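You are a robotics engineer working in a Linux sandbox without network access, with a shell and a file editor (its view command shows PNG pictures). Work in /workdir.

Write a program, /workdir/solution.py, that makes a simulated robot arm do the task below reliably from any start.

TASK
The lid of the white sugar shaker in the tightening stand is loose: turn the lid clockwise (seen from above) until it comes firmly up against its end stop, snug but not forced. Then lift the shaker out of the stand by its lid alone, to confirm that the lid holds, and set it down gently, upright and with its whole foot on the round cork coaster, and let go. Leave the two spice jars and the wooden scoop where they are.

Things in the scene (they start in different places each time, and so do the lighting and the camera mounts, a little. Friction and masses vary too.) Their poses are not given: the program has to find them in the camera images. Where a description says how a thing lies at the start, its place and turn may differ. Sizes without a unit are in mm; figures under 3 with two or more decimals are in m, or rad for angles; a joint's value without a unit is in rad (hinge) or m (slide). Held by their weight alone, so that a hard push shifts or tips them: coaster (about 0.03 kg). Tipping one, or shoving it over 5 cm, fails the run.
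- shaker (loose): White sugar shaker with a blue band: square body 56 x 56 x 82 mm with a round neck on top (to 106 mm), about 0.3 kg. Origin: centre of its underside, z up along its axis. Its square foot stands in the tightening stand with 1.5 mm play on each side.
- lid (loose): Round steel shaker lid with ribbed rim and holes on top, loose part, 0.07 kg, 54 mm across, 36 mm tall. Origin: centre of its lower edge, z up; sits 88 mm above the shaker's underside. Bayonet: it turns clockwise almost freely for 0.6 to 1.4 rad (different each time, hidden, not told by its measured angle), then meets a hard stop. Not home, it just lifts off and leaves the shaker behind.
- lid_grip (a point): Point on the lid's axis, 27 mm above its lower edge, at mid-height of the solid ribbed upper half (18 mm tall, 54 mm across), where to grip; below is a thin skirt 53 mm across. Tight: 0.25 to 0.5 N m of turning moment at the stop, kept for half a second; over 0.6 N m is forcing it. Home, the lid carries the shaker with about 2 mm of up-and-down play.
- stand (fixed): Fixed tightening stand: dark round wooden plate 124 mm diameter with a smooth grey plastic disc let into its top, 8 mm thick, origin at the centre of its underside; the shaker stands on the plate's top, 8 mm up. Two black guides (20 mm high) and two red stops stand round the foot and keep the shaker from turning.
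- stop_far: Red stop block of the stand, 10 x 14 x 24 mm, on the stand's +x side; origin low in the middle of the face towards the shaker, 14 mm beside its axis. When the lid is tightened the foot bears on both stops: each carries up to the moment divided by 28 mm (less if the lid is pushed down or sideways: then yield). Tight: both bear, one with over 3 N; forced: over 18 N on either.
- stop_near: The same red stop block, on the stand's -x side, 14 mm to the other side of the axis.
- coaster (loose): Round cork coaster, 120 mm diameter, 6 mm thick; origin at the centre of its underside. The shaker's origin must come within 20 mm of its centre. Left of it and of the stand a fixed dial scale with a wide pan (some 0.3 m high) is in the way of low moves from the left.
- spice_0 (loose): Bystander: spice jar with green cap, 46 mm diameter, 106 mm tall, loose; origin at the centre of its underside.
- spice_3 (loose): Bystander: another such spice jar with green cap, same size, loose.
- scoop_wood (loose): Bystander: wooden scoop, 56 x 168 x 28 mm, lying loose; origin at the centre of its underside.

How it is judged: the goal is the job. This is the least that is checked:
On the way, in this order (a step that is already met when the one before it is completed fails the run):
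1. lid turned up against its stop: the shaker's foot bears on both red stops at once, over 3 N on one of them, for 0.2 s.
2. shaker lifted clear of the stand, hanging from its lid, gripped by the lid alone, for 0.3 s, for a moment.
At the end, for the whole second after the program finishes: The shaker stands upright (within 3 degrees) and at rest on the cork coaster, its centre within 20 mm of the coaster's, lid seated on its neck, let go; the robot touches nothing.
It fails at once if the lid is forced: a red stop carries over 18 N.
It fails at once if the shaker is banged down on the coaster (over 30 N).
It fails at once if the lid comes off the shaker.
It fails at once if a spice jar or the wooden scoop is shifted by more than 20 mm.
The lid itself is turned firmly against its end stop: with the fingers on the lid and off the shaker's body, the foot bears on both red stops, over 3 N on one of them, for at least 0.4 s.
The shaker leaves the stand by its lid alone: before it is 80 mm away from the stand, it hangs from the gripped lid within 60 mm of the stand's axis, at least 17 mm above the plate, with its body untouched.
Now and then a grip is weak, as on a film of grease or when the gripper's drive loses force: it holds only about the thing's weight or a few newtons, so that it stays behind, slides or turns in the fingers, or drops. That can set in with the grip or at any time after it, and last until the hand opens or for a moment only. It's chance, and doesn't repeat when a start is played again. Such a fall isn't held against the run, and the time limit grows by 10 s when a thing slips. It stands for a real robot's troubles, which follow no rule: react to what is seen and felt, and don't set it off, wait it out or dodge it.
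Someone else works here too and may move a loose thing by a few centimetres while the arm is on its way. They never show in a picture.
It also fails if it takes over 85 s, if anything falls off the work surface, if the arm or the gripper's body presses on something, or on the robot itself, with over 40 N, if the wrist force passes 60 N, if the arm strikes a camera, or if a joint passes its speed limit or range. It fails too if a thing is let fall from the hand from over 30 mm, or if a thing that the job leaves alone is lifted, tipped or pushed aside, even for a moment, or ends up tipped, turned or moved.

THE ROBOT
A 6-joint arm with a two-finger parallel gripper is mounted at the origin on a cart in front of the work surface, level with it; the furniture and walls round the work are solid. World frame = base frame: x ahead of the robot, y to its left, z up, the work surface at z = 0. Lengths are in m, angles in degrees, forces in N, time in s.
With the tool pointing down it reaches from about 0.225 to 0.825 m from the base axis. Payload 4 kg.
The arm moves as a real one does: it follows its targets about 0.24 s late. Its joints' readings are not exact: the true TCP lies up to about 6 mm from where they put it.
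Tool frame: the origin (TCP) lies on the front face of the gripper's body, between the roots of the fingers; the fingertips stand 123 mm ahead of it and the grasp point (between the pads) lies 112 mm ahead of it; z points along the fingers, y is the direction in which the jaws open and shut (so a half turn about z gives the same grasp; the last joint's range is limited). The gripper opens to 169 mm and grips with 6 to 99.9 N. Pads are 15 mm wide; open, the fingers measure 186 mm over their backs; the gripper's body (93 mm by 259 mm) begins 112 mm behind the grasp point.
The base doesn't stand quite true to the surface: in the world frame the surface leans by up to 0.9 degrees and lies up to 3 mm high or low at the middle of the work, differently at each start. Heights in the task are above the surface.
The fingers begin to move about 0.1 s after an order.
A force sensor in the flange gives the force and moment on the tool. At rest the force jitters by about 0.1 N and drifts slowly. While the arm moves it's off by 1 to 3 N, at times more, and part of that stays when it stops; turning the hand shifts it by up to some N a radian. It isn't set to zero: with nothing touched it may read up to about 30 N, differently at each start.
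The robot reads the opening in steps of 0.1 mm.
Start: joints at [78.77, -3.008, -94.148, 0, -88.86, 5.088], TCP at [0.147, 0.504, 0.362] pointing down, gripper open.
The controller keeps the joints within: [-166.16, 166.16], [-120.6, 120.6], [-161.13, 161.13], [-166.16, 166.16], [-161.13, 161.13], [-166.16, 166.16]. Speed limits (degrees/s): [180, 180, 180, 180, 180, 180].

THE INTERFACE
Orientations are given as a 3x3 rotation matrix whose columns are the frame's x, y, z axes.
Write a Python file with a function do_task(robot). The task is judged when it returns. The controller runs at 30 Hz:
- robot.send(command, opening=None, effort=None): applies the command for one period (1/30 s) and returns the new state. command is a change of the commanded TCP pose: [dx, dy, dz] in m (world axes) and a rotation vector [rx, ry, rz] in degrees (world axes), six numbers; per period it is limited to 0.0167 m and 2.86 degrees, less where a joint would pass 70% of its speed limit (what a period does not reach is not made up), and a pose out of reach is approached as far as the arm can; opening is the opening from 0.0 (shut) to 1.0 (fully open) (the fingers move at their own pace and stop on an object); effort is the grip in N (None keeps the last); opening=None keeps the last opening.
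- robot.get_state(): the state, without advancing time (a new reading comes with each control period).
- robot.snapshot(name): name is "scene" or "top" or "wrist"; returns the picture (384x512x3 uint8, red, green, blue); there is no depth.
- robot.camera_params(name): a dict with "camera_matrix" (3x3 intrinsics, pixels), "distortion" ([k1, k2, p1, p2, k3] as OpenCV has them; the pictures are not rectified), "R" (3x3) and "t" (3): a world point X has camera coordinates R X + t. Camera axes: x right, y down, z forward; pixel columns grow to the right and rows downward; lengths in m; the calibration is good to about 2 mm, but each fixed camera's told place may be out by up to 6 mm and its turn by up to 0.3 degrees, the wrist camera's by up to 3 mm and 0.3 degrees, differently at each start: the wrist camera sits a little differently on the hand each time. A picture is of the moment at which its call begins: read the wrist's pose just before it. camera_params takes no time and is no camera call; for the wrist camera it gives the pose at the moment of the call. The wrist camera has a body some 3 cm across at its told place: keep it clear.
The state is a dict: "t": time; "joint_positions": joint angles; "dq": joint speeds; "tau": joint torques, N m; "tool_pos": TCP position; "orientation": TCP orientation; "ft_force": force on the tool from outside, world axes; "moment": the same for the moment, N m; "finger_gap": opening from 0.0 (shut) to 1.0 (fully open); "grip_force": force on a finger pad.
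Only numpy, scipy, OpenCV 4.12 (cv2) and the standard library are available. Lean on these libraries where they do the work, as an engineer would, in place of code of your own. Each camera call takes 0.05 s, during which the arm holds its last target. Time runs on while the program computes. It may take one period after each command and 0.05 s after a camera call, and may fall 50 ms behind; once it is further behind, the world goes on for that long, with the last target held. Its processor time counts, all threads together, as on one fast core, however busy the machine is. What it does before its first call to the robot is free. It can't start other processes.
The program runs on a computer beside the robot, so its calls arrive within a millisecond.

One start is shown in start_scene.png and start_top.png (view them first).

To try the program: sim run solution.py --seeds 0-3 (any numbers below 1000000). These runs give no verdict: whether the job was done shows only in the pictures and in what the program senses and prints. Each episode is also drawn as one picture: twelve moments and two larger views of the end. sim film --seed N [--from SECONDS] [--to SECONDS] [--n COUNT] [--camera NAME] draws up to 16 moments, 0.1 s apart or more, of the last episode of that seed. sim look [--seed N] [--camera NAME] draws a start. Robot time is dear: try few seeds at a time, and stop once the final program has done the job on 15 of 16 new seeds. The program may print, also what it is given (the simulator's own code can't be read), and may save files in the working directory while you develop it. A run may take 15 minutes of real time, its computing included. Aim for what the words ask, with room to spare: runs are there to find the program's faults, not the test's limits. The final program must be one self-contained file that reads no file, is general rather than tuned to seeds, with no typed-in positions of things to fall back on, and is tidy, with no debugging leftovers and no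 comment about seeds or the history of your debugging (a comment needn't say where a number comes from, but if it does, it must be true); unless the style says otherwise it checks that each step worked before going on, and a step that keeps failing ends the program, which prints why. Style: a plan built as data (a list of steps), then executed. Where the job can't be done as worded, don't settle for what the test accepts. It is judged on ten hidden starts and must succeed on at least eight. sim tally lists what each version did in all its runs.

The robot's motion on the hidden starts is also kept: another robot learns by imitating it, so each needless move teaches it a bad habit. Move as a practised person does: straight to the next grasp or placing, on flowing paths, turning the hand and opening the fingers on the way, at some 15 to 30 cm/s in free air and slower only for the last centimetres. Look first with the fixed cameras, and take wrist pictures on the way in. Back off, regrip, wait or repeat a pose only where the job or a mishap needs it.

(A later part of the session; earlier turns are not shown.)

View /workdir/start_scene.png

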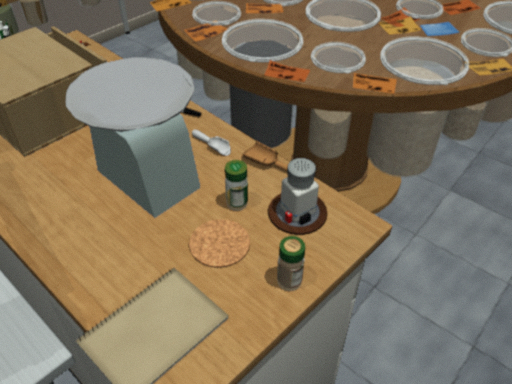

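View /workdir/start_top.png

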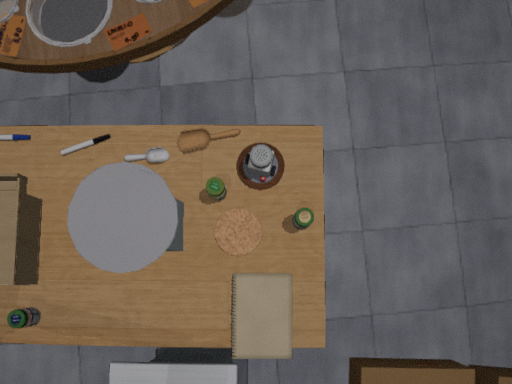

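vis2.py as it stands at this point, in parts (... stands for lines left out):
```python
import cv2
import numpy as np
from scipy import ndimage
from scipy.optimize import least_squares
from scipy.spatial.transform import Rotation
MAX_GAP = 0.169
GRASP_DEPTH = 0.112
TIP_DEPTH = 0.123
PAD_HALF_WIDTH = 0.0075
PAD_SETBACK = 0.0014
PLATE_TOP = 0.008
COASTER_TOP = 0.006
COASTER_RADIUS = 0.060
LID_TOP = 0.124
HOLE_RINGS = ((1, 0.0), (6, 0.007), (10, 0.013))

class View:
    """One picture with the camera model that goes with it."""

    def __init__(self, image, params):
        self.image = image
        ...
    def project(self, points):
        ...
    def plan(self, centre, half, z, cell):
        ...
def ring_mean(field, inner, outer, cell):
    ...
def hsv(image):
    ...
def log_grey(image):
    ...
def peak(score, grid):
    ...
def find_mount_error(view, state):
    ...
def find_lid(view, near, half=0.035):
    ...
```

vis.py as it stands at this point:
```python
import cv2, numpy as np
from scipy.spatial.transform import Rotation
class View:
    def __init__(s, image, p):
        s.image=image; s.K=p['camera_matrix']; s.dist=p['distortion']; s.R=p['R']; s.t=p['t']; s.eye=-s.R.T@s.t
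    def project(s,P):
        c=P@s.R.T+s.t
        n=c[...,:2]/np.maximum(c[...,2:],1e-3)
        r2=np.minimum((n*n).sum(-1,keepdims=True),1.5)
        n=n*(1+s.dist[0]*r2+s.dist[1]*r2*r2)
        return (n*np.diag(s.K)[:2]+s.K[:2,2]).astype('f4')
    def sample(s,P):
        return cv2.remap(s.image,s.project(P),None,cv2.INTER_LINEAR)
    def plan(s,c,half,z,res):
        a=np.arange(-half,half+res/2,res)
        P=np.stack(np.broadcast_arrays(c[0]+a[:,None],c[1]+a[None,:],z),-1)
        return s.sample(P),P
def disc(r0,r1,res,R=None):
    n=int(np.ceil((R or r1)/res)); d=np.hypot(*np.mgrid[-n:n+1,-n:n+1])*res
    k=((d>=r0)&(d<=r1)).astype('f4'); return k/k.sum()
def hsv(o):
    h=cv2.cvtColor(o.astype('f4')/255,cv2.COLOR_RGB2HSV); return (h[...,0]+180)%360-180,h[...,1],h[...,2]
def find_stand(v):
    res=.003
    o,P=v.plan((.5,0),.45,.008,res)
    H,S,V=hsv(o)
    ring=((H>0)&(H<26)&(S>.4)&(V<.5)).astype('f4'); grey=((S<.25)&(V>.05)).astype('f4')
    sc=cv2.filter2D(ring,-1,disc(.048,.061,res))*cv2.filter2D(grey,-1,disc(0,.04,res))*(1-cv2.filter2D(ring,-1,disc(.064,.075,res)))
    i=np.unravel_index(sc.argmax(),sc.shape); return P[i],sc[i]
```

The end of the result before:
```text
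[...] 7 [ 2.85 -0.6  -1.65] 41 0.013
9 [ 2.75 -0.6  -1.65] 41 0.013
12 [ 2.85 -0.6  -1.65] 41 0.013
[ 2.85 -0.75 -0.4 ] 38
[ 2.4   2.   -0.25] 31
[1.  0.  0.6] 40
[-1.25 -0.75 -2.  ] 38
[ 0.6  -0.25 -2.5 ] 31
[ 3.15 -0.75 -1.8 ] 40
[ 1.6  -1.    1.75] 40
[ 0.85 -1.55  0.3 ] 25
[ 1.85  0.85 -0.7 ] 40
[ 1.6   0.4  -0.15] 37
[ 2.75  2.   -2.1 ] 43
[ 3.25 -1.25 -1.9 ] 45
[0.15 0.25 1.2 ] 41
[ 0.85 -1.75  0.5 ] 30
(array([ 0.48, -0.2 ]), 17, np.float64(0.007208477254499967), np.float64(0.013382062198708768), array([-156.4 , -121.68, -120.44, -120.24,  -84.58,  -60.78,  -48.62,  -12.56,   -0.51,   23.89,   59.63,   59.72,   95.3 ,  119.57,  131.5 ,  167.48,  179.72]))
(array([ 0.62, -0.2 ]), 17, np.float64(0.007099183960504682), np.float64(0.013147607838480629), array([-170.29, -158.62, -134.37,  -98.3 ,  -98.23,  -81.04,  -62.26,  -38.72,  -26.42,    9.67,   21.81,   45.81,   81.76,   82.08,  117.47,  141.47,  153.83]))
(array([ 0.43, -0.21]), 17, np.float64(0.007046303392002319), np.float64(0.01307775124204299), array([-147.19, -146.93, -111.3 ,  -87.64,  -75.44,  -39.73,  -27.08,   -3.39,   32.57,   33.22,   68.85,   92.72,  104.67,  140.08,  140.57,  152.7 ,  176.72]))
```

```bash
cd /workdir; python3 - <<'E'
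s=open('vis2.py').read()
s=s.replace("    ...\n",'''    apart = np.abs(holes[:, None] - holes)
    middle = holes[((apart < 0.0155).sum(1) - ((apart > 0.0155) & (apart < 0.019)).sum(1)).argmax()]
    turns = np.exp(1j * np.radians(np.arange(0, 180, 3)))
    misses = np.abs((middle + turns[:, None] * HOLES)[..., None] - holes)
    misses = misses[np.minimum(misses.min(2), 0.002).sum(1).argmin()]
    seen = misses.min(1) < 0.002
    if seen.sum() < 13:
        return None
    (centre, spin), *_ = np.linalg.lstsq(np.c_[np.ones(seen.sum()), HOLES[seen]], holes[misses.argmin(1)[seen]], rcond=None)
    on_plane = np.array([centre.real, centre.imag, near[2]])
    return view.eye + (on_plane - view.eye) / abs(spin), np.degrees(np.angle(spin))
''').replace("HOLE_RINGS = ((1, 0.0), (6, 0.007), (10, 0.013))","HOLES = np.concatenate([r * np.exp(2j * np.pi * np.arange(n) / n) for n, r in ((1, 0.0), (6, 0.007), (10, 0.013))])")
s+='''
def find_stand(v):
    res=.003
    o,P=v.plan((.5,0),.45,.008,res)
    H,S,V=hsv(o)
    ring=((H>0)&(H<26)&(S>.4)&(V<.5)); grey=((S<.25)&(V>.05))
    sc=ring_mean(ring,.048,.061,res)*ring_mean(grey,0,.04,res)*(1-ring_mean(ring,.064,.075,res))
    return peak(sc,P)
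'''
open('vis2.py','w').write(s)
E
cat > a5.py <<'E'
import pickle,glob,time
from vis2 import *
np.set_printoptions(precision=2,suppress=True,linewidth=200)
E=[pickle.load(open(f,'rb')) for f in sorted(glob.glob('d/e_*.pkl'))]
for log,pics in E:
  c=find_stand(View(pics[0][2],pics[0][1]))[0]+[0,0,.124]
  e,_=find_mount_error(View(pics[2][2],pics[2][1]),pics[2][3])
  for i in (3,4,5,6,7,9,12):
    n,p,im,s=pics[i];t=time.time();v=View(im,p);v.eye=v.eye+s['orientation']@e; r=find_lid(v,c);print(i,r and (r[0]*1000,round(r[1],1)),round(time.time()-t,3))
E
python3 a5.py
cat > ex2.py <<'E'
exec(open('/workdir/vis2.py').read())
import pickle,time
from scipy.interpolate import BPoly
def do_task(robot):
    log=[];pics=[];e=np.zeros(3);tag='go'
    def snap(n):
        p=robot.camera_params(n); s=robot.get_state(); im=robot.snapshot(n); pics.append((n,p,im,s)); v=View(im,p)
        if n=='wrist': v.eye=v.eye+s['orientation']@e
        return v
    c,_=find_stand(snap('top')); e,_=find_mount_error(snap('wrist'),robot.get_state())
    s=robot.get_state(); pos=s['tool_pos'].copy(); R=Rotation.from_matrix(s['orientation'])
    yaw0=np.degrees(np.arctan2(s['orientation'][1,0],s['orientation'][0,0]))
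    def go(p,yaw,op=None,ef=None):
        nonlocal pos,R
        Rn=Rotation.from_euler('xz',[180,yaw],degrees=True)
        s=robot.send(np.r_[p-pos,(Rn*R.inv()).as_rotvec(degrees=True)],op,ef); pos=p.copy();R=Rn
        log.append((p.copy(),yaw,s,tag)); return s
    cp=np.array([pos,pos+[.03,-.1,.16],[c[0]-.05,c[1]+.1,.5],[c[0],c[1],.5],[c[0],c[1],.28]])
    B=BPoly(cp[:,None],[0,1]);N=120
    for i in range(1,N+1):
        u=i/N;u=u*u*(3-2*u)
        go(B(u),yaw0+(-50-yaw0)*min(1,u/.8),.45)
    p=pos.copy()
    for i in range(15): s=go(p,-50)
    lid,a=find_lid(snap('wrist'),c+[0,0,.124]); print(lid,a)
    g=lid-[0,0,.009]-(s['tool_pos']+s['orientation'][:,2]*.112-p)
    for i in range(15): go(p+(g-p)*(i+1)/15,-50)
    tag='settle'
    for i in range(20): go(g,-50)
    tag='close'
    for i in range(30): go(g,-50,0,6)
    print(find_lid(snap('wrist'),lid))
    tag='turn'
    for i in range(95):
        go(g,-50-(i+1))
        if i%15==14: print(i,find_lid(snap('wrist'),lid))
    tag='hold'
    for i in range(20): go(g,-145)
    print(find_lid(snap('wrist'),lid))
    for ef in (8,12,20):
      tag='ef%d'%ef
      for i in range(8): go(g,-145,0,ef)
    y=-145
    tag='tight'
    for i in range(40):
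        y-=.05; s=go(g,y)
        if abs(s['moment'][2]-log[150][2]['moment'][2])>.4:break
    for i in range(15): go(g,y)
    for ax in (0,1,2):
      tag='ax%d'%ax
      for i in list(range(20))+list(range(20,-20,-1))+list(range(-20,0)): go(g+np.eye(3)[ax]*i*.0001,y+1)
    tag='lift'
    for i in range(30): go(g+[0,0,i*.001],y+1)
    for i in range(15): go(g+[0,0,.03],y+1)
    snap('wrist');snap('scene')
    pickle.dump((log,pics),open('/workdir/d/f_%d.pkl'%time.time_ns(),'wb'))
E
sim run ex2.py --seeds 0-1
cat > a6.py <<'E'
import pickle,glob,numpy as np,sys
np.set_printoptions(precision=2,suppress=True,linewidth=200)
for f in sorted(glob.glob('d/f_*.pkl'))[-2:]:
  log,pics=pickle.load(open(f,'rb'))
  F0=np.mean([l[2]['ft_force'] for l in log[165:172]],0);M0=np.mean([l[2]['moment'] for l in log[165:172]],0);g=log[170][0]
  for p,y,s,tag in log[168::4]:
    O=s['orientation']
    print(tag,'%.2f'%s['t'],(p-g)*1000,(s['tool_pos']-g)*1000,'%.1f %.2f'%(y,np.degrees(np.arctan2(O[1,0],O[0,0]))),s['ft_force']-F0,s['moment']-M0,'%.1f %.1f'%(s['finger_gap']*169,s['grip_force']))
E
python3 a6.py > d/o.txt; head -120 d/o.txt
```

```text
3 (array([ 480.01, -205.45,  135.94]), np.float64(59.8)) 0.006
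4 (array([ 479.91, -206.28,  137.74]), np.float64(59.6)) 0.002
5 (array([ 479.69, -206.92,  137.85]), np.float64(59.8)) 0.002
6 (array([ 479.48, -207.41,  137.81]), np.float64(59.5)) 0.002
7 (array([ 479.36, -207.81,  138.21]), np.float64(59.5)) 0.002
9 (array([ 479.15, -208.4 ,  138.7 ]), np.float64(59.6)) 0.002
12 (array([ 479.06, -208.69,  138.73]), np.float64(59.4)) 0.002
3 (array([ 624.94, -206.09,  134.11]), np.float64(81.8)) 0.002
4 (array([ 624.73, -206.81,  134.4 ]), np.float64(81.8)) 0.002
5 (array([ 624.48, -207.36,  134.14]), np.float64(81.8)) 0.002
6 (array([ 624.41, -208.  ,  135.52]), np.float64(81.8)) 0.002
7 (array([ 624.35, -208.17,  134.98]), np.float64(81.7)) 0.002
9 (array([ 624.27, -208.63,  135.16]), np.float64(81.7)) 0.002
12 (array([ 624.39, -208.85,  134.75]), np.float64(81.7)) 0.002
3 (array([ 436.44, -206.61,  133.19]), np.float64(32.5)) 0.002
4 (array([ 436.51, -206.69,  134.42]), np.float64(32.6)) 0.002
5 (array([ 436.41, -206.88,  134.43]), np.float64(32.7)) 0.002
6 (array([ 436.33, -207.  ,  134.4 ]), np.float64(32.7)) 0.002
7 (array([ 436.31, -207.21,  134.82]), np.float64(32.7)) 0.002
9 (array([ 436.3 , -207.53,  135.14]), np.float64(32.7)) 0.002
12 (array([ 436.16, -207.86,  135.4 ]), np.float64(32.5)) 0.002
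seed 0: ran (23.52 s)
  peaks (forces smoothed over 0.04 s; joint_speed as a share of its limit): {'wrist_N': 8.3, 'joint_speed': 0.4}
  printed:
    [ 0.47928029 -0.20827599  0.13902714] 59.68652659980688
    (array([ 0.47917351, -0.20826402,  0.13802075]), np.float64(59.64497054399793))
    14 (array([ 0.47923002, -0.2085729 ,  0.13862268]), np.float64(51.38465740359123))
    29 (array([ 0.47921681, -0.20867119,  0.13868419]), np.float64(36.52389231358067))
    44 (array([ 0.47903645, -0.2090231 ,  0.13884691]), np.float64(21.56152453631978))
    59 (array([ 0.47819645, -0.2098763 ,  0.13884921]), np.float64(6.454997560596891))
    74 (array([ 0.47784253, -0.20819948,  0.13890311]), np.float64(171.69910072102783))
    89 (array([ 0.47837169, -0.20758492,  0.13870997]), np.float64(169.0927855558449))
    (array([ 0.4787708 , -0.20765861,  0.13866616]), np.float64(168.97617470404083))
seed 1: ran (23.28 s)
  peaks (forces smoothed over 0.04 s; joint_speed as a share of its limit): {'wrist_N': 8.32, 'joint_speed': 0.38}
  printed:
    [ 0.62426883 -0.20832417  0.13449623] 81.75267593039152
    (array([ 0.62464905, -0.20841766,  0.13465751]), np.float64(81.65013723695823))
    14 (array([ 0.62467947, -0.20857553,  0.13477871]), np.float64(73.60944335700145))
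    29 (array([ 0.62484516, -0.20889297,  0.13455752]), np.float64(58.58783850616156))
    44 (array([ 0.62472451, -0.20927389,  0.13464034]), np.float64(43.65876153258353))
    59 (array([ 0.62417647, -0.20938025,  0.13484263]), np.float64(28.653869340637247))
    74 (array([ 0.62400719, -0.2089829 ,  0.13463717]), np.float64(13.735517193752726))
    89 (array([ 0.62353567, -0.20912576,  0.13492423]), np.float64(10.427889893943236))
    (array([ 0.61814585, -0.21143464,  0.13719445]), np.float64(9.868153321216758))
seed 0 drawn, picture: /workdir/pics/film_19_0.png
seed 1 drawn, picture: /workdir/pics/film_19_1.png
2 run
settle 5.78 [0. 0. 0.] [ 0.74 -0.5   0.47] -50.0 -49.99 [-0.07 -0.16  0.03] [0. 0. 0.] 76.1 0.0
close 5.92 [0. 0. 0.] [ 0.72 -0.48  0.32] -50.0 -49.98 [ 0.19  0.08 -0.02] [-0. -0.  0.] 76.1 0.0
close 6.05 [0. 0. 0.] [ 0.7  -0.48  0.24] -50.0 -49.98 [-1.08 -1.01  1.34] [-0.01 -0.05 -0.01] 53.4 11.4
close 6.18 [0. 0. 0.] [ 0.71 -0.48  0.24] -50.0 -49.99 [-0.15  0.08  0.15] [ 0.01  0.01 -0.  ] 53.5 6.0
close 6.32 [0. 0. 0.] [ 0.71 -0.48  0.24] -50.0 -49.99 [ 0.04  0.01 -0.07] [0.01 0.01 0.  ] 53.5 6.0
close 6.45 [0. 0. 0.] [ 0.71 -0.48  0.24] -50.0 -49.99 [-0.16  0.17  0.08] [-0.  0.  0.] 53.5 6.0
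close 6.58 [0. 0. 0.] [ 0.71 -0.47  0.24] -50.0 -49.99 [0.11 0.18 0.27] [0.   0.01 0.  ] 53.5 6.0
close 6.72 [0. 0. 0.] [ 0.71 -0.48  0.24] -50.0 -49.99 [-0.27  0.13 -0.  ] [ 0.05 -0.01 -0.  ] 53.5 6.0
turn 6.90 [0. 0. 0.] [ 0.71 -0.51  0.24] -51.0 -49.99 [-0.29  0.18  0.83] [ 0.08 -0.02  0.  ] 53.5 6.0
turn 7.03 [0. 0. 0.] [ 0.7  -0.55  0.23] -55.0 -50.50 [ 0.12 -0.45  0.53] [0.04 0.   0.02] 53.5 6.0
turn 7.17 [0. 0. 0.] [ 0.7  -0.57  0.22] -59.0 -52.97 [-0.18  0.5   1.99] [0.02 0.   0.02] 53.5 6.0
turn 7.30 [0. 0. 0.] [ 0.71 -0.57  0.22] -63.0 -56.29 [-0.36 -0.62  1.29] [-0.01  0.02  0.01] 53.5 6.0
turn 7.48 [0. 0. 0.] [ 0.71 -0.57  0.21] -67.0 -61.24 [-0.36 -0.39  1.83] [-0.03  0.04  0.01] 53.5 6.0
turn 7.62 [0. 0. 0.] [ 0.71 -0.58  0.2 ] -71.0 -64.53 [-0.8  -0.62  2.13] [-0.05  0.05  0.03] 53.5 6.0
turn 7.75 [0. 0. 0.] [ 0.71 -0.59  0.21] -75.0 -68.13 [-1.45 -0.86  2.44] [-0.08  0.07  0.02] 53.5 6.0
turn 7.88 [0. 0. 0.] [ 0.71 -0.59  0.21] -79.0 -71.95 [-1.55 -1.31  3.39] [-0.08  0.1   0.03] 53.5 6.0
turn 8.07 [0. 0. 0.] [ 0.72 -0.59  0.21] -83.0 -76.95 [-2.11 -1.12  3.23] [-0.1   0.13  0.04] 53.5 6.0
turn 8.20 [0. 0. 0.] [ 0.7  -0.62  0.21] -87.0 -80.34 [-2.48 -1.58  3.47] [-0.09  0.15  0.04] 53.5 6.0
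turn 8.33 [0. 0. 0.] [ 0.67 -0.71  0.21] -91.0 -84.03 [-2.46 -2.71  4.03] [-0.08  0.17  0.03] 53.5 6.0
turn 8.47 [0. 0. 0.] [ 0.6  -0.86  0.21] -95.0 -87.91 [-3.09 -1.86  3.68] [-0.05  0.18  0.04] 53.5 6.0
turn 8.65 [0. 0. 0.] [ 0.45 -1.15  0.22] -99.0 -92.79 [-3.32 -2.53  3.52] [-0.04  0.2   0.05] 53.5 6.0
turn 8.78 [0. 0. 0.] [ 0.3  -1.35  0.22] -103.0 -96.28 [-2.76 -1.57  3.9 ] [-0.03  0.19  0.05] 53.5 6.0
turn 8.92 [0. 0. 0.] [ 0.1  -1.57  0.23] -107.0 -100.05 [-4.11 -1.82  4.34] [-0.02  0.2   0.04] 53.5 6.0
turn 9.10 [0. 0. 0.] [-0.24 -1.89  0.24] -111.0 -105.37 [-4.57 -1.54  3.85] [0.02 0.21 0.04] 53.5 6.0
turn 9.23 [0. 0. 0.] [-0.43 -1.9   0.24] -115.0 -108.69 [-4.84 -1.65  3.93] [-0.02  0.24  0.04] 53.5 6.0
turn 9.37 [0. 0. 0.] [-0.63 -1.83  0.23] -119.0 -112.24 [-4.16 -1.07  3.86] [0.16 0.17 0.07] 53.5 6.0
turn 9.50 [0. 0. 0.] [-0.34 -0.71  0.22] -123.0 -115.92 [-5.63 -1.14  4.7 ] [0.13 0.34 0.08] 53.5 6.0
turn 9.68 [0. 0. 0.] [-0.33 -0.12  0.19] -127.0 -120.93 [-7.33 -1.06  5.85] [0.29 0.82 0.31] 53.5 6.0
turn 9.82 [0. 0. 0.] [-0.72 -0.91  0.14] -131.0 -124.35 [-8.48 -0.51  4.05] [0.2  1.06 0.3 ] 53.5 6.0
turn 9.95 [0. 0. 0.] [-1.11 -1.8   0.1 ] -135.0 -128.08 [-8.78 -1.28  2.88] [0.02 0.92 0.31] 53.4 6.0
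turn 10.08 [0. 0. 0.] [-0.84 -1.3   0.03] -139.0 -131.90 [-6.28  0.31 -0.1 ] [0.21 0.18 0.3 ] 53.2 6.0
turn 10.27 [0. 0. 0.] [-0.04 -0.05 -0.01] -143.0 -136.75 [-6.89 -0.8  -0.17] [0.12 0.23 0.36] 53.0 6.0
hold 10.40 [0. 0. 0.] [-0.04  0.02 -0.01] -145.0 -140.09 [-6.54  1.69 -0.03] [0.28 0.13 0.37] 53.3 6.0
hold 10.53 [0. 0. 0.] [-0.13 -0.09 -0.04] -145.0 -142.64 [-7.47 -0.35  0.27] [0.1  0.33 0.35] 53.4 6.0
hold 10.67 [0. 0. 0.] [-0.06 -0.18 -0.07] -145.0 -143.98 [-8.26 -0.    1.81] [0.19 0.62 0.36] 53.5 6.0
hold 10.80 [0. 0. 0.] [-0.03 -0.33 -0.1 ] -145.0 -144.57 [-9.83  0.47  2.87] [0.32 0.86 0.34] 53.5 6.0
hold 10.93 [0. 0. 0.] [ 0.04 -0.43 -0.11] -145.0 -144.82 [-10.4    0.81   4.18] [0.43 1.04 0.33] 53.5 6.0
ef8 11.12 [0. 0. 0.] [ 0.23 -0.49 -0.12] -145.0 -144.94 [-11.12   1.09   5.07] [0.52 1.19 0.32] 53.4 8.0
ef8 11.25 [0. 0. 0.] [ 0.24 -0.49 -0.12] -145.0 -144.96 [-10.99   1.14   5.02] [0.53 1.2  0.33] 53.4 8.0
ef12 11.38 [0. 0. 0.] [ 0.23 -0.5  -0.11] -145.0 -144.96 [-11.34   1.19   5.2 ] [0.55 1.22 0.35] 53.3 12.0
ef12 11.52 [0. 0. 0.] [ 0.23 -0.5  -0.12] -145.0 -144.96 [-11.13   1.35   5.39] [0.54 1.23 0.35] 53.3 12.0
ef20 11.65 [0. 0. 0.] [ 0.27 -0.5  -0.12] -145.0 -144.96 [-11.04   1.51   5.42] [0.53 1.17 0.37] 53.1 20.0
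ef20 11.78 [0. 0. 0.] [ 0.28 -0.5  -0.12] -145.0 -144.96 [-10.62   1.28   5.26] [0.54 1.17 0.37] 53.1 20.0
tight 11.92 [0. 0. 0.] [ 0.28 -0.5  -0.11] -145.1 -144.96 [-10.88   1.17   5.25] [0.53 1.18 0.36] 53.1 20.0
tight 12.05 [0. 0. 0.] [ 0.27 -0.51 -0.11] -145.3 -145.01 [-11.21   1.21   5.09] [0.53 1.17 0.38] 53.1 20.0
tight 12.18 [0. 0. 0.] [ 0.27 -0.51 -0.12] -145.4 -145.13 [-10.96   1.31   5.19] [0.53 1.17 0.43] 53.1 20.0
tight 12.32 [0. 0. 0.] [ 0.27 -0.51 -0.12] -145.4 -145.23 [-10.92   1.33   5.01] [0.53 1.17 0.45] 53.1 20.0
tight 12.45 [0. 0. 0.] [ 0.27 -0.51 -0.12] -145.4 -145.28 [-11.13   1.25   5.35] [0.53 1.18 0.46] 53.1 20.0
tight 12.58 [0. 0. 0.] [ 0.27 -0.51 -0.12] -145.4 -145.30 [-10.82   1.4    5.26] [0.53 1.17 0.47] 53.1 20.0
ax0 12.72 [0.2 0.  0. ] [ 0.27 -0.5  -0.11] -144.4 -145.25 [-10.95   1.52   4.95] [0.54 1.15 0.45] 53.1 20.0
ax0 12.85 [0.6 0.  0. ] [ 0.33 -0.52 -0.11] -144.4 -144.88 [-10.61   1.52   5.32] [0.55 1.08 0.32] 53.1 20.0
ax0 12.98 [1. 0. 0.] [ 0.41 -0.56 -0.12] -144.4 -144.65 [-10.14   1.1    5.3 ] [0.51 1.02 0.27] 53.1 20.0
ax0 13.12 [1.4 0.  0. ] [ 0.46 -0.56 -0.11] -144.4 -144.56 [-9.77  1.05  5.04] [0.49 0.98 0.24] 53.1 20.0
ax0 13.25 [1.8 0.  0. ] [ 0.49 -0.59 -0.17] -144.4 -144.52 [-10.34   1.13   7.78] [0.53 1.09 0.24] 53.1 20.0
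ax0 13.38 [1.8 0.  0. ] [ 0.74 -0.67 -0.17] -144.4 -144.52 [-10.11   1.12   7.18] [0.53 1.07 0.23] 53.1 20.0
ax0 13.52 [1.4 0.  0. ] [ 0.86 -0.71 -0.17] -144.4 -144.52 [-10.66   1.49   7.69] [0.59 1.13 0.22] 53.1 20.0
ax0 13.65 [1. 0. 0.] [ 0.86 -0.71 -0.17] -144.4 -144.51 [-10.73   1.57   7.44] [0.58 1.14 0.23] 53.1 20.0
ax0 13.78 [0.6 0.  0. ] [ 0.86 -0.71 -0.17] -144.4 -144.50 [-10.46   1.54   7.39] [0.56 1.08 0.23] 53.1 20.0
ax0 13.92 [0.2 0.  0. ] [ 0.86 -0.71 -0.17] -144.4 -144.49 [-10.67   1.33   7.26] [0.57 1.07 0.22] 53.1 20.0
ax0 14.05 [-0.2  0.   0. ] [ 0.86 -0.71 -0.16] -144.4 -144.48 [-10.68   1.46   7.17] [0.56 1.07 0.22] 53.1 20.0
ax0 14.18 [-0.6  0.   0. ] [ 0.93 -0.7  -0.11] -144.4 -144.47 [-9.73  0.87  4.42] [0.41 0.89 0.22] 53.1 20.0
ax0 14.32 [-1.  0.  0.] [ 0.82 -0.69 -0.1 ] -144.4 -144.44 [-9.28  0.83  3.62] [0.36 0.68 0.21] 53.1 20.0
ax0 14.45 [-1.4  0.   0. ] [ 0.47 -0.67 -0.15] -144.4 -144.41 [-8.23  0.14  2.  ] [0.25 0.41 0.21] 53.1 20.0
ax0 14.58 [-1.8  0.   0. ] [ 0.18 -0.67 -0.15] -144.4 -144.40 [-7.03  0.25  0.58] [0.2  0.16 0.2 ] 53.1 20.0
ax0 14.72 [-1.8  0.   0. ] [ 0.02 -0.65 -0.13] -144.4 -144.39 [-6.96  0.16  0.36] [0.27 0.14 0.19] 53.1 20.0
ax0 14.85 [-1.4  0.   0. ] [-0.06 -0.66 -0.12] -144.4 -144.39 [-6.92  0.24 -0.22] [0.31 0.12 0.2 ] 53.1 20.0
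ax0 14.98 [-1.  0.  0.] [-0.11 -0.64 -0.12] -144.4 -144.39 [-6.33  0.23 -0.69] [ 0.21 -0.07  0.18] 53.1 20.0
ax0 15.12 [-0.6  0.   0. ] [-0.3  -0.6  -0.09] -144.4 -144.39 [-5.7  -0.54 -0.2 ] [ 0.04 -0.24  0.2 ] 53.1 20.0
ax0 15.25 [-0.2  0.   0. ] [-0.48 -0.55 -0.07] -144.4 -144.39 [-5.41 -0.82  0.63] [-0.1  -0.32  0.21] 53.1 20.0
ax1 15.38 [0.  0.2 0. ] [-0.48 -0.55 -0.02] -144.4 -144.39 [-5.77 -1.27 -0.75] [-0.13 -0.29  0.22] 53.1 20.0
ax1 15.52 [0.  0.6 0. ] [-0.27 -0.62 -0.04] -144.4 -144.42 [-6.4  -1.29 -0.69] [-0.09 -0.15  0.22] 53.1 20.0
ax1 15.65 [0. 1. 0.] [-0.06 -0.55 -0.06] -144.4 -144.45 [-6.02 -1.53 -1.05] [-0.16 -0.08  0.22] 53.1 20.0
ax1 15.78 [0.  1.4 0. ] [ 0.02 -0.49 -0.05] -144.4 -144.48 [-5.97 -0.94 -1.19] [-0.13 -0.05  0.24] 53.1 20.0
ax1 15.92 [0.  1.8 0. ] [ 0.02 -0.49 -0.05] -144.4 -144.52 [-6.41 -1.06 -1.27] [-0.13 -0.06  0.24] 53.1 20.0
ax1 16.05 [0.  1.8 0. ] [ 0.24 -0.04 -0.02] -144.4 -144.50 [-6.69 -1.34 -0.95] [-0.23 -0.01  0.23] 53.1 20.0
ax1 16.18 [0.  1.4 0. ] [ 0.45  0.47 -0.  ] -144.4 -144.44 [-7.32 -1.51 -0.1 ] [-0.27  0.17  0.21] 53.1 20.0
ax1 16.32 [0. 1. 0.] [0.5  0.63 0.02] -144.4 -144.42 [-7.57 -1.37  0.42] [-0.29  0.21  0.22] 53.1 20.0
ax1 16.45 [0.  0.6 0. ] [0.5  0.63 0.02] -144.4 -144.42 [-7.4  -1.49  0.31] [-0.29  0.21  0.21] 53.1 20.0
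ax1 16.58 [0.  0.2 0. ] [0.52 0.63 0.04] -144.4 -144.37 [-7.36 -1.24 -0.51] [-0.23  0.23  0.19] 53.1 20.0
ax1 16.72 [ 0.  -0.2  0. ] [0.57 0.61 0.1 ] -144.4 -144.32 [-7.62 -0.35 -1.46] [-0.09  0.28  0.18] 53.1 20.0
ax1 16.85 [ 0.  -0.6  0. ] [0.55 0.46 0.15] -144.4 -144.29 [-7.3   0.21 -2.15] [0.12 0.22 0.17] 53.1 20.0
ax1 16.98 [ 0. -1.  0.] [0.63 0.46 0.2 ] -144.4 -144.24 [-6.84 -0.06 -1.85] [0.11 0.21 0.15] 53.1 20.0
ax1 17.12 [ 0.  -1.4  0. ] [0.64 0.18 0.23] -144.4 -144.24 [-6.84  0.32 -1.71] [0.24 0.15 0.17] 53.1 20.0
ax1 17.25 [ 0.  -1.8  0. ] [ 0.58 -0.73  0.15] -144.4 -144.30 [-7.41  0.63 -2.24] [0.29 0.13 0.18] 53.1 20.0
ax1 17.38 [ 0.  -1.8  0. ] [ 0.37 -1.33  0.21] -144.4 -144.35 [-6.35  1.07 -1.64] [0.53 0.07 0.19] 53.1 20.0
ax1 17.52 [ 0.  -1.4  0. ] [ 0.39 -1.74  0.3 ] -144.4 -144.37 [-7.23  1.26 -1.12] [0.59 0.19 0.18] 53.1 20.0
ax1 17.65 [ 0. -1.  0.] [ 0.45 -1.8   0.29] -144.4 -144.38 [-7.81  1.19 -1.29] [0.63 0.34 0.19] 53.1 20.0
ax1 17.78 [ 0.  -0.6  0. ] [ 0.51 -1.82  0.3 ] -144.4 -144.38 [-8.26  1.5  -0.64] [0.67 0.46 0.19] 53.1 20.0
ax1 17.92 [ 0.  -0.2  0. ] [ 0.57 -1.84  0.3 ] -144.4 -144.43 [-8.61  1.92 -0.18] [0.72 0.55 0.2 ] 53.1 20.0
ax2 18.05 [0.  0.  0.2] [ 0.73 -1.69  0.31] -144.4 -144.46 [-8.83  0.82  0.41] [0.45 0.66 0.22] 53.1 20.0
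ax2 18.18 [0.  0.  0.6] [ 0.89 -1.45  0.33] -144.4 -144.44 [-8.74  0.55 -0.55] [0.38 0.66 0.21] 53.1 20.0
ax2 18.32 [0. 0. 1.] [ 1.04 -1.25  0.44] -144.4 -144.42 [-8.3  -0.44 -2.2 ] [0.16 0.53 0.21] 53.1 20.0
ax2 18.45 [0.  0.  1.4] [ 1.14 -1.06  0.81] -144.4 -144.41 [-8.21 -0.49 -2.29] [0.12 0.42 0.2 ] 53.1 20.0
ax2 18.58 [0.  0.  1.8] [ 1.21 -0.91  1.22] -144.4 -144.39 [-7.7  -0.38 -2.03] [0.13 0.37 0.19] 53.1 20.0
ax2 18.72 [0.  0.  1.8] [ 1.15 -0.78  1.52] -144.4 -144.38 [-7.69 -0.07 -2.28] [0.16 0.31 0.18] 53.1 20.0
ax2 18.85 [0.  0.  1.4] [ 0.95 -0.63  1.66] -144.4 -144.37 [-7.01  0.02 -2.4 ] [0.2  0.15 0.18] 53.1 20.0
ax2 18.98 [0. 0. 1.] [ 0.93 -0.61  1.67] -144.4 -144.37 [-6.77 -0.06 -2.58] [0.2  0.14 0.18] 53.1 20.0
ax2 19.12 [0.  0.  0.6] [ 0.94 -0.61  1.66] -144.4 -144.37 [-6.74  0.08 -2.35] [0.21 0.15 0.19] 53.1 20.0
ax2 19.25 [0.  0.  0.2] [ 0.93 -0.61  1.66] -144.4 -144.37 [-6.8   0.06 -2.44] [0.2  0.14 0.18] 53.1 20.0
ax2 19.38 [ 0.   0.  -0.2] [ 0.9  -0.6   1.59] -144.4 -144.37 [-7.05  0.17 -1.53] [0.2  0.15 0.18] 53.1 20.0
ax2 19.52 [ 0.   0.  -0.6] [ 0.87 -0.62  1.37] -144.4 -144.37 [-6.91 -0.39  0.68] [0.07 0.18 0.19] 53.1 20.0
ax2 19.65 [ 0.  0. -1.] [ 0.86 -0.62  0.98] -144.4 -144.37 [-6.84 -0.14  0.91] [0.06 0.18 0.18] 53.1 20.0
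ax2 19.78 [ 0.   0.  -1.4] [ 0.84 -0.62  0.5 ] -144.4 -144.37 [-6.53 -0.03  1.07] [0.07 0.18 0.18] 53.1 20.0
ax2 19.92 [ 0.   0.  -1.8] [ 0.85 -0.62 -0.13] -144.4 -144.37 [-6.76 -0.38  1.87] [0.07 0.21 0.18] 53.1 20.0
ax2 20.05 [ 0.   0.  -1.8] [ 0.87 -0.67 -0.21] -144.4 -144.38 [-7.13 -0.38  5.49] [0.07 0.23 0.19] 53.1 20.0
ax2 20.18 [ 0.   0.  -1.4] [ 0.87 -0.68 -0.23] -144.4 -144.38 [-6.79 -0.14  6.58] [0.1  0.23 0.18] 53.1 20.0
ax2 20.32 [ 0.  0. -1.] [ 0.87 -0.68 -0.23] -144.4 -144.38 [-6.82 -0.3   6.92] [0.09 0.23 0.18] 53.1 20.0
ax2 20.45 [ 0.   0.  -0.6] [ 0.86 -0.69 -0.23] -144.4 -144.38 [-6.81 -0.19  6.77] [0.1  0.23 0.18] 53.1 20.0
ax2 20.58 [ 0.   0.  -0.2] [ 0.86 -0.69 -0.23] -144.4 -144.38 [-6.91  0.01  6.71] [0.1  0.22 0.19] 53.1 20.0
lift 20.72 [0. 0. 2.] [ 0.86 -0.68 -0.24] -144.4 -144.38 [-6.88 -0.17  6.81] [0.09 0.22 0.18] 53.1 20.0
lift 20.85 [0. 0. 6.] [ 0.87 -0.68 -0.21] -144.4 -144.38 [-6.91 -0.38  5.48] [0.07 0.2  0.18] 53.1 20.0
lift 20.98 [ 0.  0. 10.] [ 0.2  -0.37  0.68] -144.4 -144.37 [-5.9  -0.47 -1.98] [ 0.02 -0.15  0.2 ] 53.1 20.0
lift 21.12 [ 0.  0. 14.] [-0.25 -0.15  4.  ] -144.4 -144.37 [-6.16  0.48 -5.85] [ 0.16 -0.09  0.2 ] 53.1 20.0
lift 21.25 [ 0.  0. 18.] [ 0.02 -0.24  9.19] -144.4 -144.37 [-6.36  0.39 -4.82] [0.25 0.09 0.19] 53.1 20.0
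lift 21.38 [ 0.  0. 22.] [ 0.21 -0.3  14.31] -144.4 -144.37 [-7.13  0.67 -4.83] [0.26 0.16 0.17] 53.1 20.0
lift 21.52 [ 0.  0. 26.] [ 0.2  -0.3  18.98] -144.4 -144.37 [-7.12  0.49 -4.81] [0.26 0.17 0.14] 53.1 20.0
lift 21.65 [ 0.  0. 30.] [ 0.2  -0.3  23.36] -144.4 -144.38 [-6.97  1.09 -4.39] [0.25 0.17 0.11] 53.1 20.0
lift 21.78 [ 0.  0. 30.] [ 0.6  -0.44 27.34] -144.4 -144.41 [-6.56  1.03 -2.96] [0.21 0.13 0.03] 53.1 20.0
lift 21.92 [ 0.  0. 30.] [ 1.5  -0.73 29.3 ] -144.4 -144.41 [-6.72  0.31 -2.51] [0.2  0.07 0.03] 53.1 20.0
lift 22.05 [ 0.  0. 30.] [ 0.97 -0.56 29.82] -144.4 -144.41 [-7.2   0.53 -2.99] [0.23 0.15 0.03] 53.1 20.0
```

```bash
cd /workdir; sed -n '121,190p' d/o.txt; tail -14 d/o.txt
```

View /workdir/pics/film_19_1.png

```text
settle 5.78 [0. 0. 0.] [ 1.51 -1.13  1.89] -50.0 -50.17 [ 0.15 -0.11 -0.01] [ 0.   -0.01 -0.  ] 76.1 0.0
close 5.92 [0. 0. 0.] [ 1.52 -1.14  1.7 ] -50.0 -50.17 [-0.12 -0.35  0.03] [-0.   -0.01  0.  ] 76.1 0.0
close 6.05 [0. 0. 0.] [ 1.51 -1.14  1.59] -50.0 -50.16 [-1.   -0.37  1.04] [ 0.01  0.03 -0.  ] 53.4 11.1
close 6.18 [0. 0. 0.] [ 1.53 -1.14  1.61] -50.0 -50.17 [-0.   -0.14  0.47] [-0.02 -0.    0.  ] 53.4 6.0
close 6.32 [0. 0. 0.] [ 1.53 -1.12  1.59] -50.0 -50.17 [-0.14 -0.2   0.16] [-0.   -0.01  0.  ] 53.4 6.0
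close 6.45 [0. 0. 0.] [ 1.53 -1.13  1.6 ] -50.0 -50.17 [-0.08 -0.14  0.36] [-0.01 -0.01  0.  ] 53.4 6.0
close 6.58 [0. 0. 0.] [ 1.53 -1.13  1.59] -50.0 -50.17 [-0.08 -0.15  0.99] [-0.  0.  0.] 53.4 6.0
close 6.72 [0. 0. 0.] [ 1.53 -1.13  1.58] -50.0 -50.17 [ 0.01 -0.04  0.97] [ 0.  0. -0.] 53.4 6.0
turn 6.90 [0. 0. 0.] [ 1.53 -1.13  1.58] -51.0 -50.17 [-0.33  0.06  1.16] [0.01 0.04 0.  ] 53.4 6.0
turn 7.03 [0. 0. 0.] [ 1.55 -1.13  1.58] -55.0 -50.64 [ 0.31 -0.05  1.08] [0.01 0.   0.02] 53.4 6.0
turn 7.17 [0. 0. 0.] [ 1.56 -1.14  1.57] -59.0 -53.12 [-0.06  0.39  1.55] [-0.01  0.01  0.02] 53.4 6.0
turn 7.30 [0. 0. 0.] [ 1.56 -1.15  1.56] -63.0 -56.46 [ 0.07 -0.3   1.82] [-0.05 -0.01  0.02] 53.4 6.0
turn 7.48 [0. 0. 0.] [ 1.61 -1.17  1.54] -67.0 -61.41 [0.22 0.58 3.09] [-0.08 -0.01  0.03] 53.4 6.0
turn 7.62 [0. 0. 0.] [ 1.65 -1.28  1.55] -71.0 -64.71 [0.05 0.68 2.66] [-0.1  -0.    0.05] 53.4 6.0
turn 7.75 [0. 0. 0.] [ 1.69 -1.37  1.54] -75.0 -68.32 [ 0.55 -0.27  4.45] [-0.13 -0.    0.05] 53.4 6.0
turn 7.88 [0. 0. 0.] [ 1.73 -1.46  1.54] -79.0 -72.16 [0.67 0.54 3.86] [-0.15  0.    0.06] 53.4 6.0
turn 8.07 [0. 0. 0.] [ 1.74 -1.55  1.54] -83.0 -77.17 [0.13 1.67 4.61] [-0.16  0.01  0.07] 53.4 6.0
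turn 8.20 [0. 0. 0.] [ 1.73 -1.6   1.54] -87.0 -80.57 [0.89 1.68 4.5 ] [-0.17  0.01  0.07] 53.4 6.0
turn 8.33 [0. 0. 0.] [ 1.7  -1.66  1.54] -91.0 -84.26 [0.85 0.86 5.26] [-0.18  0.03  0.09] 53.4 6.0
turn 8.47 [0. 0. 0.] [ 1.68 -1.72  1.53] -95.0 -88.13 [0.8  1.24 5.41] [-0.18  0.03  0.09] 53.4 6.0
turn 8.65 [0. 0. 0.] [ 1.61 -1.79  1.52] -99.0 -92.99 [0.81 1.48 5.68] [-0.19  0.02  0.1 ] 53.4 6.0
turn 8.78 [0. 0. 0.] [ 1.54 -1.83  1.53] -103.0 -96.46 [1.32 1.86 5.82] [-0.2   0.03  0.11] 53.4 6.0
turn 8.92 [0. 0. 0.] [ 1.44 -1.81  1.52] -107.0 -100.21 [0.45 1.82 6.07] [-0.21  0.02  0.11] 53.4 6.0
turn 9.10 [0. 0. 0.] [ 1.36 -1.79  1.51] -111.0 -105.50 [1.16 1.44 6.64] [-0.19  0.09  0.12] 53.4 6.0
turn 9.23 [0. 0. 0.] [ 1.32 -1.81  1.5 ] -115.0 -108.83 [1.81 2.23 7.16] [-0.19  0.06  0.14] 53.4 6.0
turn 9.37 [0. 0. 0.] [ 1.27 -1.8   1.51] -119.0 -112.38 [1.66 1.62 7.28] [-0.18  0.09  0.13] 53.4 6.0
turn 9.50 [0. 0. 0.] [ 1.23 -1.77  1.5 ] -123.0 -116.17 [1.87 2.43 7.39] [-0.04  0.09  0.19] 53.4 6.0
turn 9.68 [0. 0. 0.] [ 1.16 -1.55  1.47] -127.0 -121.28 [2.19 2.69 7.22] [0.   0.08 0.36] 53.4 6.0
turn 9.82 [0. 0. 0.] [ 1.58 -1.    1.07] -131.0 -124.53 [2.41 2.64 4.38] [-0.1  -0.11  0.44] 53.5 6.0
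turn 9.95 [0. 0. 0.] [ 2.13 -0.31  0.79] -135.0 -128.09 [2.43 2.73 2.53] [-0.09 -0.11  0.43] 53.4 6.0
turn 10.08 [0. 0. 0.] [2.79 0.52 0.69] -139.0 -131.87 [5.75 2.68 2.8 ] [-0.07 -0.7   0.44] 53.3 6.0
turn 10.27 [0. 0. 0.] [2.97 0.61 0.51] -143.0 -136.86 [6.42 2.56 2.03] [-0.08 -0.91  0.49] 53.0 6.0
hold 10.40 [0. 0. 0.] [3.25 0.81 0.55] -145.0 -140.21 [7.59 4.07 3.21] [ 0.1  -1.17  0.51] 53.1 6.2
hold 10.53 [0. 0. 0.] [3.35 0.86 0.58] -145.0 -142.74 [7.72 4.15 2.68] [ 0.12 -1.21  0.52] 53.2 6.5
hold 10.67 [0. 0. 0.] [3.13 0.69 0.83] -145.0 -144.08 [7.3  4.35 2.51] [ 0.2  -1.1   0.53] 53.2 6.6
hold 10.80 [0. 0. 0.] [2.29 0.19 1.  ] -145.0 -144.69 [7.26 5.14 2.16] [ 0.43 -1.05  0.54] 53.2 6.6
hold 10.93 [0. 0. 0.] [ 1.83 -0.2   1.08] -145.0 -144.97 [7.28 5.81 1.9 ] [ 0.66 -1.    0.52] 53.3 6.7
ef8 11.12 [0. 0. 0.] [ 1.6  -0.51  1.17] -145.0 -145.10 [7.46 6.79 1.52] [ 0.83 -1.    0.52] 53.2 8.7
ef8 11.25 [0. 0. 0.] [ 1.55 -0.62  1.19] -145.0 -145.13 [7.39 6.97 1.29] [ 0.91 -1.    0.54] 53.2 8.7
ef12 11.38 [0. 0. 0.] [ 1.53 -0.68  1.21] -145.0 -145.15 [7.66 7.06 1.11] [ 0.96 -1.    0.56] 53.0 12.7
ef12 11.52 [0. 0. 0.] [ 1.53 -0.68  1.22] -145.0 -145.15 [7.51 7.05 1.24] [ 0.97 -1.01  0.55] 53.0 12.7
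ef20 11.65 [0. 0. 0.] [ 1.54 -0.67  1.22] -145.0 -145.14 [7.58 7.14 1.02] [ 0.97 -1.02  0.55] 52.8 20.7
ef20 11.78 [0. 0. 0.] [ 1.53 -0.68  1.22] -145.0 -145.15 [7.46 6.91 0.91] [ 0.96 -1.01  0.56] 52.8 20.7
tight 11.92 [0. 0. 0.] [ 1.53 -0.69  1.23] -145.1 -145.15 [7.09 7.17 1.06] [ 0.97 -1.01  0.55] 52.8 20.7
tight 12.05 [0. 0. 0.] [ 1.53 -0.68  1.22] -145.1 -145.17 [7.3  6.93 1.16] [ 0.97 -1.02  0.56] 52.8 20.7
tight 12.18 [0. 0. 0.] [ 1.53 -0.68  1.22] -145.1 -145.18 [7.43 6.93 1.02] [ 0.97 -1.01  0.57] 52.8 20.7
tight 12.32 [0. 0. 0.] [ 1.54 -0.68  1.22] -145.1 -145.19 [7.4  7.06 1.2 ] [ 0.97 -1.01  0.57] 52.8 20.7
ax0 12.45 [0.1 0.  0. ] [ 1.53 -0.68  1.22] -144.1 -145.19 [7.54 6.86 1.32] [ 0.97 -1.01  0.58] 52.8 20.7
ax0 12.58 [0.5 0.  0. ] [ 1.58 -0.72  1.22] -144.1 -144.83 [7.18 7.11 1.06] [ 0.89 -0.94  0.44] 52.8 20.5
ax0 12.72 [0.9 0.  0. ] [ 1.68 -0.83  1.22] -144.1 -144.52 [6.18 6.81 1.56] [ 0.86 -0.83  0.39] 52.8 20.4
ax0 12.85 [1.3 0.  0. ] [ 1.92 -0.94  1.21] -144.1 -144.38 [6.09 6.97 1.4 ] [ 0.82 -0.71  0.35] 52.8 20.4
ax0 12.98 [1.7 0.  0. ] [ 2.21 -1.04  1.2 ] -144.1 -144.31 [5.59 6.17 0.9 ] [ 0.73 -0.57  0.35] 52.8 20.3
ax0 13.12 [1.9 0.  0. ] [ 2.55 -1.21  1.21] -144.1 -144.28 [5.25 6.52 0.98] [ 0.79 -0.49  0.35] 52.8 20.3
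ax0 13.25 [1.5 0.  0. ] [ 2.78 -1.39  1.23] -144.1 -144.27 [4.88 6.37 0.84] [ 0.77 -0.43  0.35] 52.8 20.3
ax0 13.38 [1.1 0.  0. ] [ 2.79 -1.42  1.24] -144.1 -144.26 [4.79 6.77 0.85] [ 0.79 -0.44  0.34] 52.8 20.3
ax0 13.52 [0.7 0.  0. ] [ 2.79 -1.44  1.25] -144.1 -144.25 [4.79 6.82 1.05] [ 0.81 -0.45  0.35] 52.8 20.3
ax0 13.65 [0.3 0.  0. ] [ 2.78 -1.44  1.25] -144.1 -144.24 [5.08 6.64 0.88] [ 0.81 -0.45  0.34] 52.8 20.3
ax0 13.78 [-0.1  0.   0. ] [ 2.67 -1.48  1.31] -144.1 -144.23 [ 5.03  6.15 -0.09] [ 0.73 -0.49  0.34] 52.8 20.3
ax0 13.92 [-0.5  0.   0. ] [ 2.23 -1.37  1.34] -144.1 -144.22 [ 5.45  6.4  -0.3 ] [ 0.7  -0.62  0.34] 52.8 20.3
ax0 14.05 [-0.9  0.   0. ] [ 1.67 -1.22  1.4 ] -144.1 -144.21 [ 5.98  6.05 -0.63] [ 0.65 -0.7   0.36] 52.8 20.3
ax0 14.18 [-1.3  0.   0. ] [ 1.17 -1.1   1.45] -144.1 -144.20 [ 6.57  5.59 -0.57] [ 0.59 -0.78  0.37] 52.8 20.3
ax0 14.32 [-1.7  0.   0. ] [ 0.75 -1.    1.49] -144.1 -144.19 [ 6.03  5.53 -1.18] [ 0.54 -0.86  0.39] 52.8 20.3
ax0 14.45 [-1.9  0.   0. ] [ 0.38 -0.94  1.55] -144.1 -144.18 [ 5.9   5.38 -1.13] [ 0.48 -0.92  0.41] 52.8 20.3
ax0 14.58 [-1.5  0.   0. ] [ 0.12 -0.97  1.61] -144.1 -144.18 [ 6.21  5.42 -1.32] [ 0.47 -0.96  0.42] 52.8 20.4
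ax0 14.72 [-1.1  0.   0. ] [ 0.09 -1.02  1.61] -144.1 -144.18 [ 6.49  5.48 -0.98] [ 0.52 -0.96  0.42] 52.8 20.4
ax0 14.85 [-0.7  0.   0. ] [ 0.09 -1.03  1.62] -144.1 -144.18 [ 6.45  5.74 -0.93] [ 0.55 -0.98  0.42] 52.8 20.4
ax0 14.98 [-0.3  0.   0. ] [ 0.08 -1.03  1.62] -144.1 -144.18 [ 6.74  5.99 -1.04] [ 0.55 -0.97  0.42] 52.8 20.4
ax1 15.12 [0.  0.1 0. ] [ 0.18 -1.07  1.61] -144.1 -144.19 [ 5.73  5.7  -0.93] [ 0.55 -0.86  0.42] 52.8 20.4
ax1 15.25 [0.  0.5 0. ] [ 0.61 -1.2   1.58] -144.1 -144.21 [ 5.51  5.54 -1.12] [ 0.51 -0.68  0.42] 52.8 20.4
ax1 15.38 [0.  0.9 0. ] [ 0.9  -1.27  1.56] -144.1 -144.24 [ 5.5   5.02 -0.52] [ 0.46 -0.61  0.41] 52.8 20.3
ax2 20.05 [ 0.   0.  -1.1] [ 1.84 -0.97  1.2 ] -144.1 -144.20 [5.01 4.95 3.84] [ 0.5  -0.58  0.35] 52.8 20.3
ax2 20.18 [ 0.   0.  -0.7] [ 1.83 -0.97  1.2 ] -144.1 -144.20 [5.11 4.64 3.61] [ 0.5  -0.58  0.35] 52.8 20.3
ax2 20.32 [ 0.   0.  -0.3] [ 1.84 -0.97  1.19] -144.1 -144.20 [5.06 5.02 4.24] [ 0.51 -0.59  0.35] 52.8 20.3
lift 20.45 [0. 0. 1.] [ 1.85 -0.96  1.14] -144.1 -144.20 [5.59 5.23 4.63] [ 0.55 -0.63  0.35] 52.8 20.3
lift 20.58 [0. 0. 5.] [ 1.59 -0.86  1.16] -144.1 -144.20 [6.29 4.64 4.97] [ 0.46 -0.9   0.34] 52.8 20.3
lift 20.72 [0. 0. 9.] [ 0.93 -0.78  1.65] -144.1 -144.20 [ 6.58  2.26 -2.17] [-0.13 -1.    0.42] 52.8 20.3
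lift 20.85 [ 0.  0. 13.] [ 0.28 -0.58  3.77] -144.1 -144.20 [ 5.31  3.18 -7.54] [ 0.08 -0.67  0.45] 52.8 20.4
lift 20.98 [ 0.  0. 17.] [ 0.23 -0.58  7.  ] -144.1 -144.20 [ 4.97  3.41 -7.6 ] [ 0.05 -0.53  0.39] 52.8 20.3
lift 21.12 [ 0.  0. 21.] [ 0.72 -0.86 12.96] -144.1 -144.22 [ 3.89  3.36 -6.67] [ 0.03 -0.3   0.31] 52.8 20.1
lift 21.25 [ 0.  0. 25.] [ 1.04 -1.08 18.57] -144.1 -144.24 [ 3.52  3.27 -6.54] [ 0.01 -0.17  0.26] 52.8 20.1
lift 21.38 [ 0.  0. 29.] [ 1.22 -1.2  23.4 ] -144.1 -144.25 [ 3.34  2.86 -5.54] [-0.02 -0.11  0.22] 52.8 20.0
lift 21.52 [ 0.  0. 30.] [ 1.38 -1.38 27.83] -144.1 -144.32 [ 3.28  3.56 -4.78] [ 0.01 -0.12  0.16] 52.8 19.9
lift 21.65 [ 0.  0. 30.] [ 1.32 -1.79 30.26] -144.1 -144.35 [ 3.51  3.47 -4.74] [-0.02 -0.12  0.16] 52.8 19.9
lift 21.78 [ 0.  0. 30.] [ 1.02 -2.48 31.01] -144.1 -144.39 [ 3.73  3.54 -5.1 ] [ 0.   -0.13  0.16] 52.8 19.9
```

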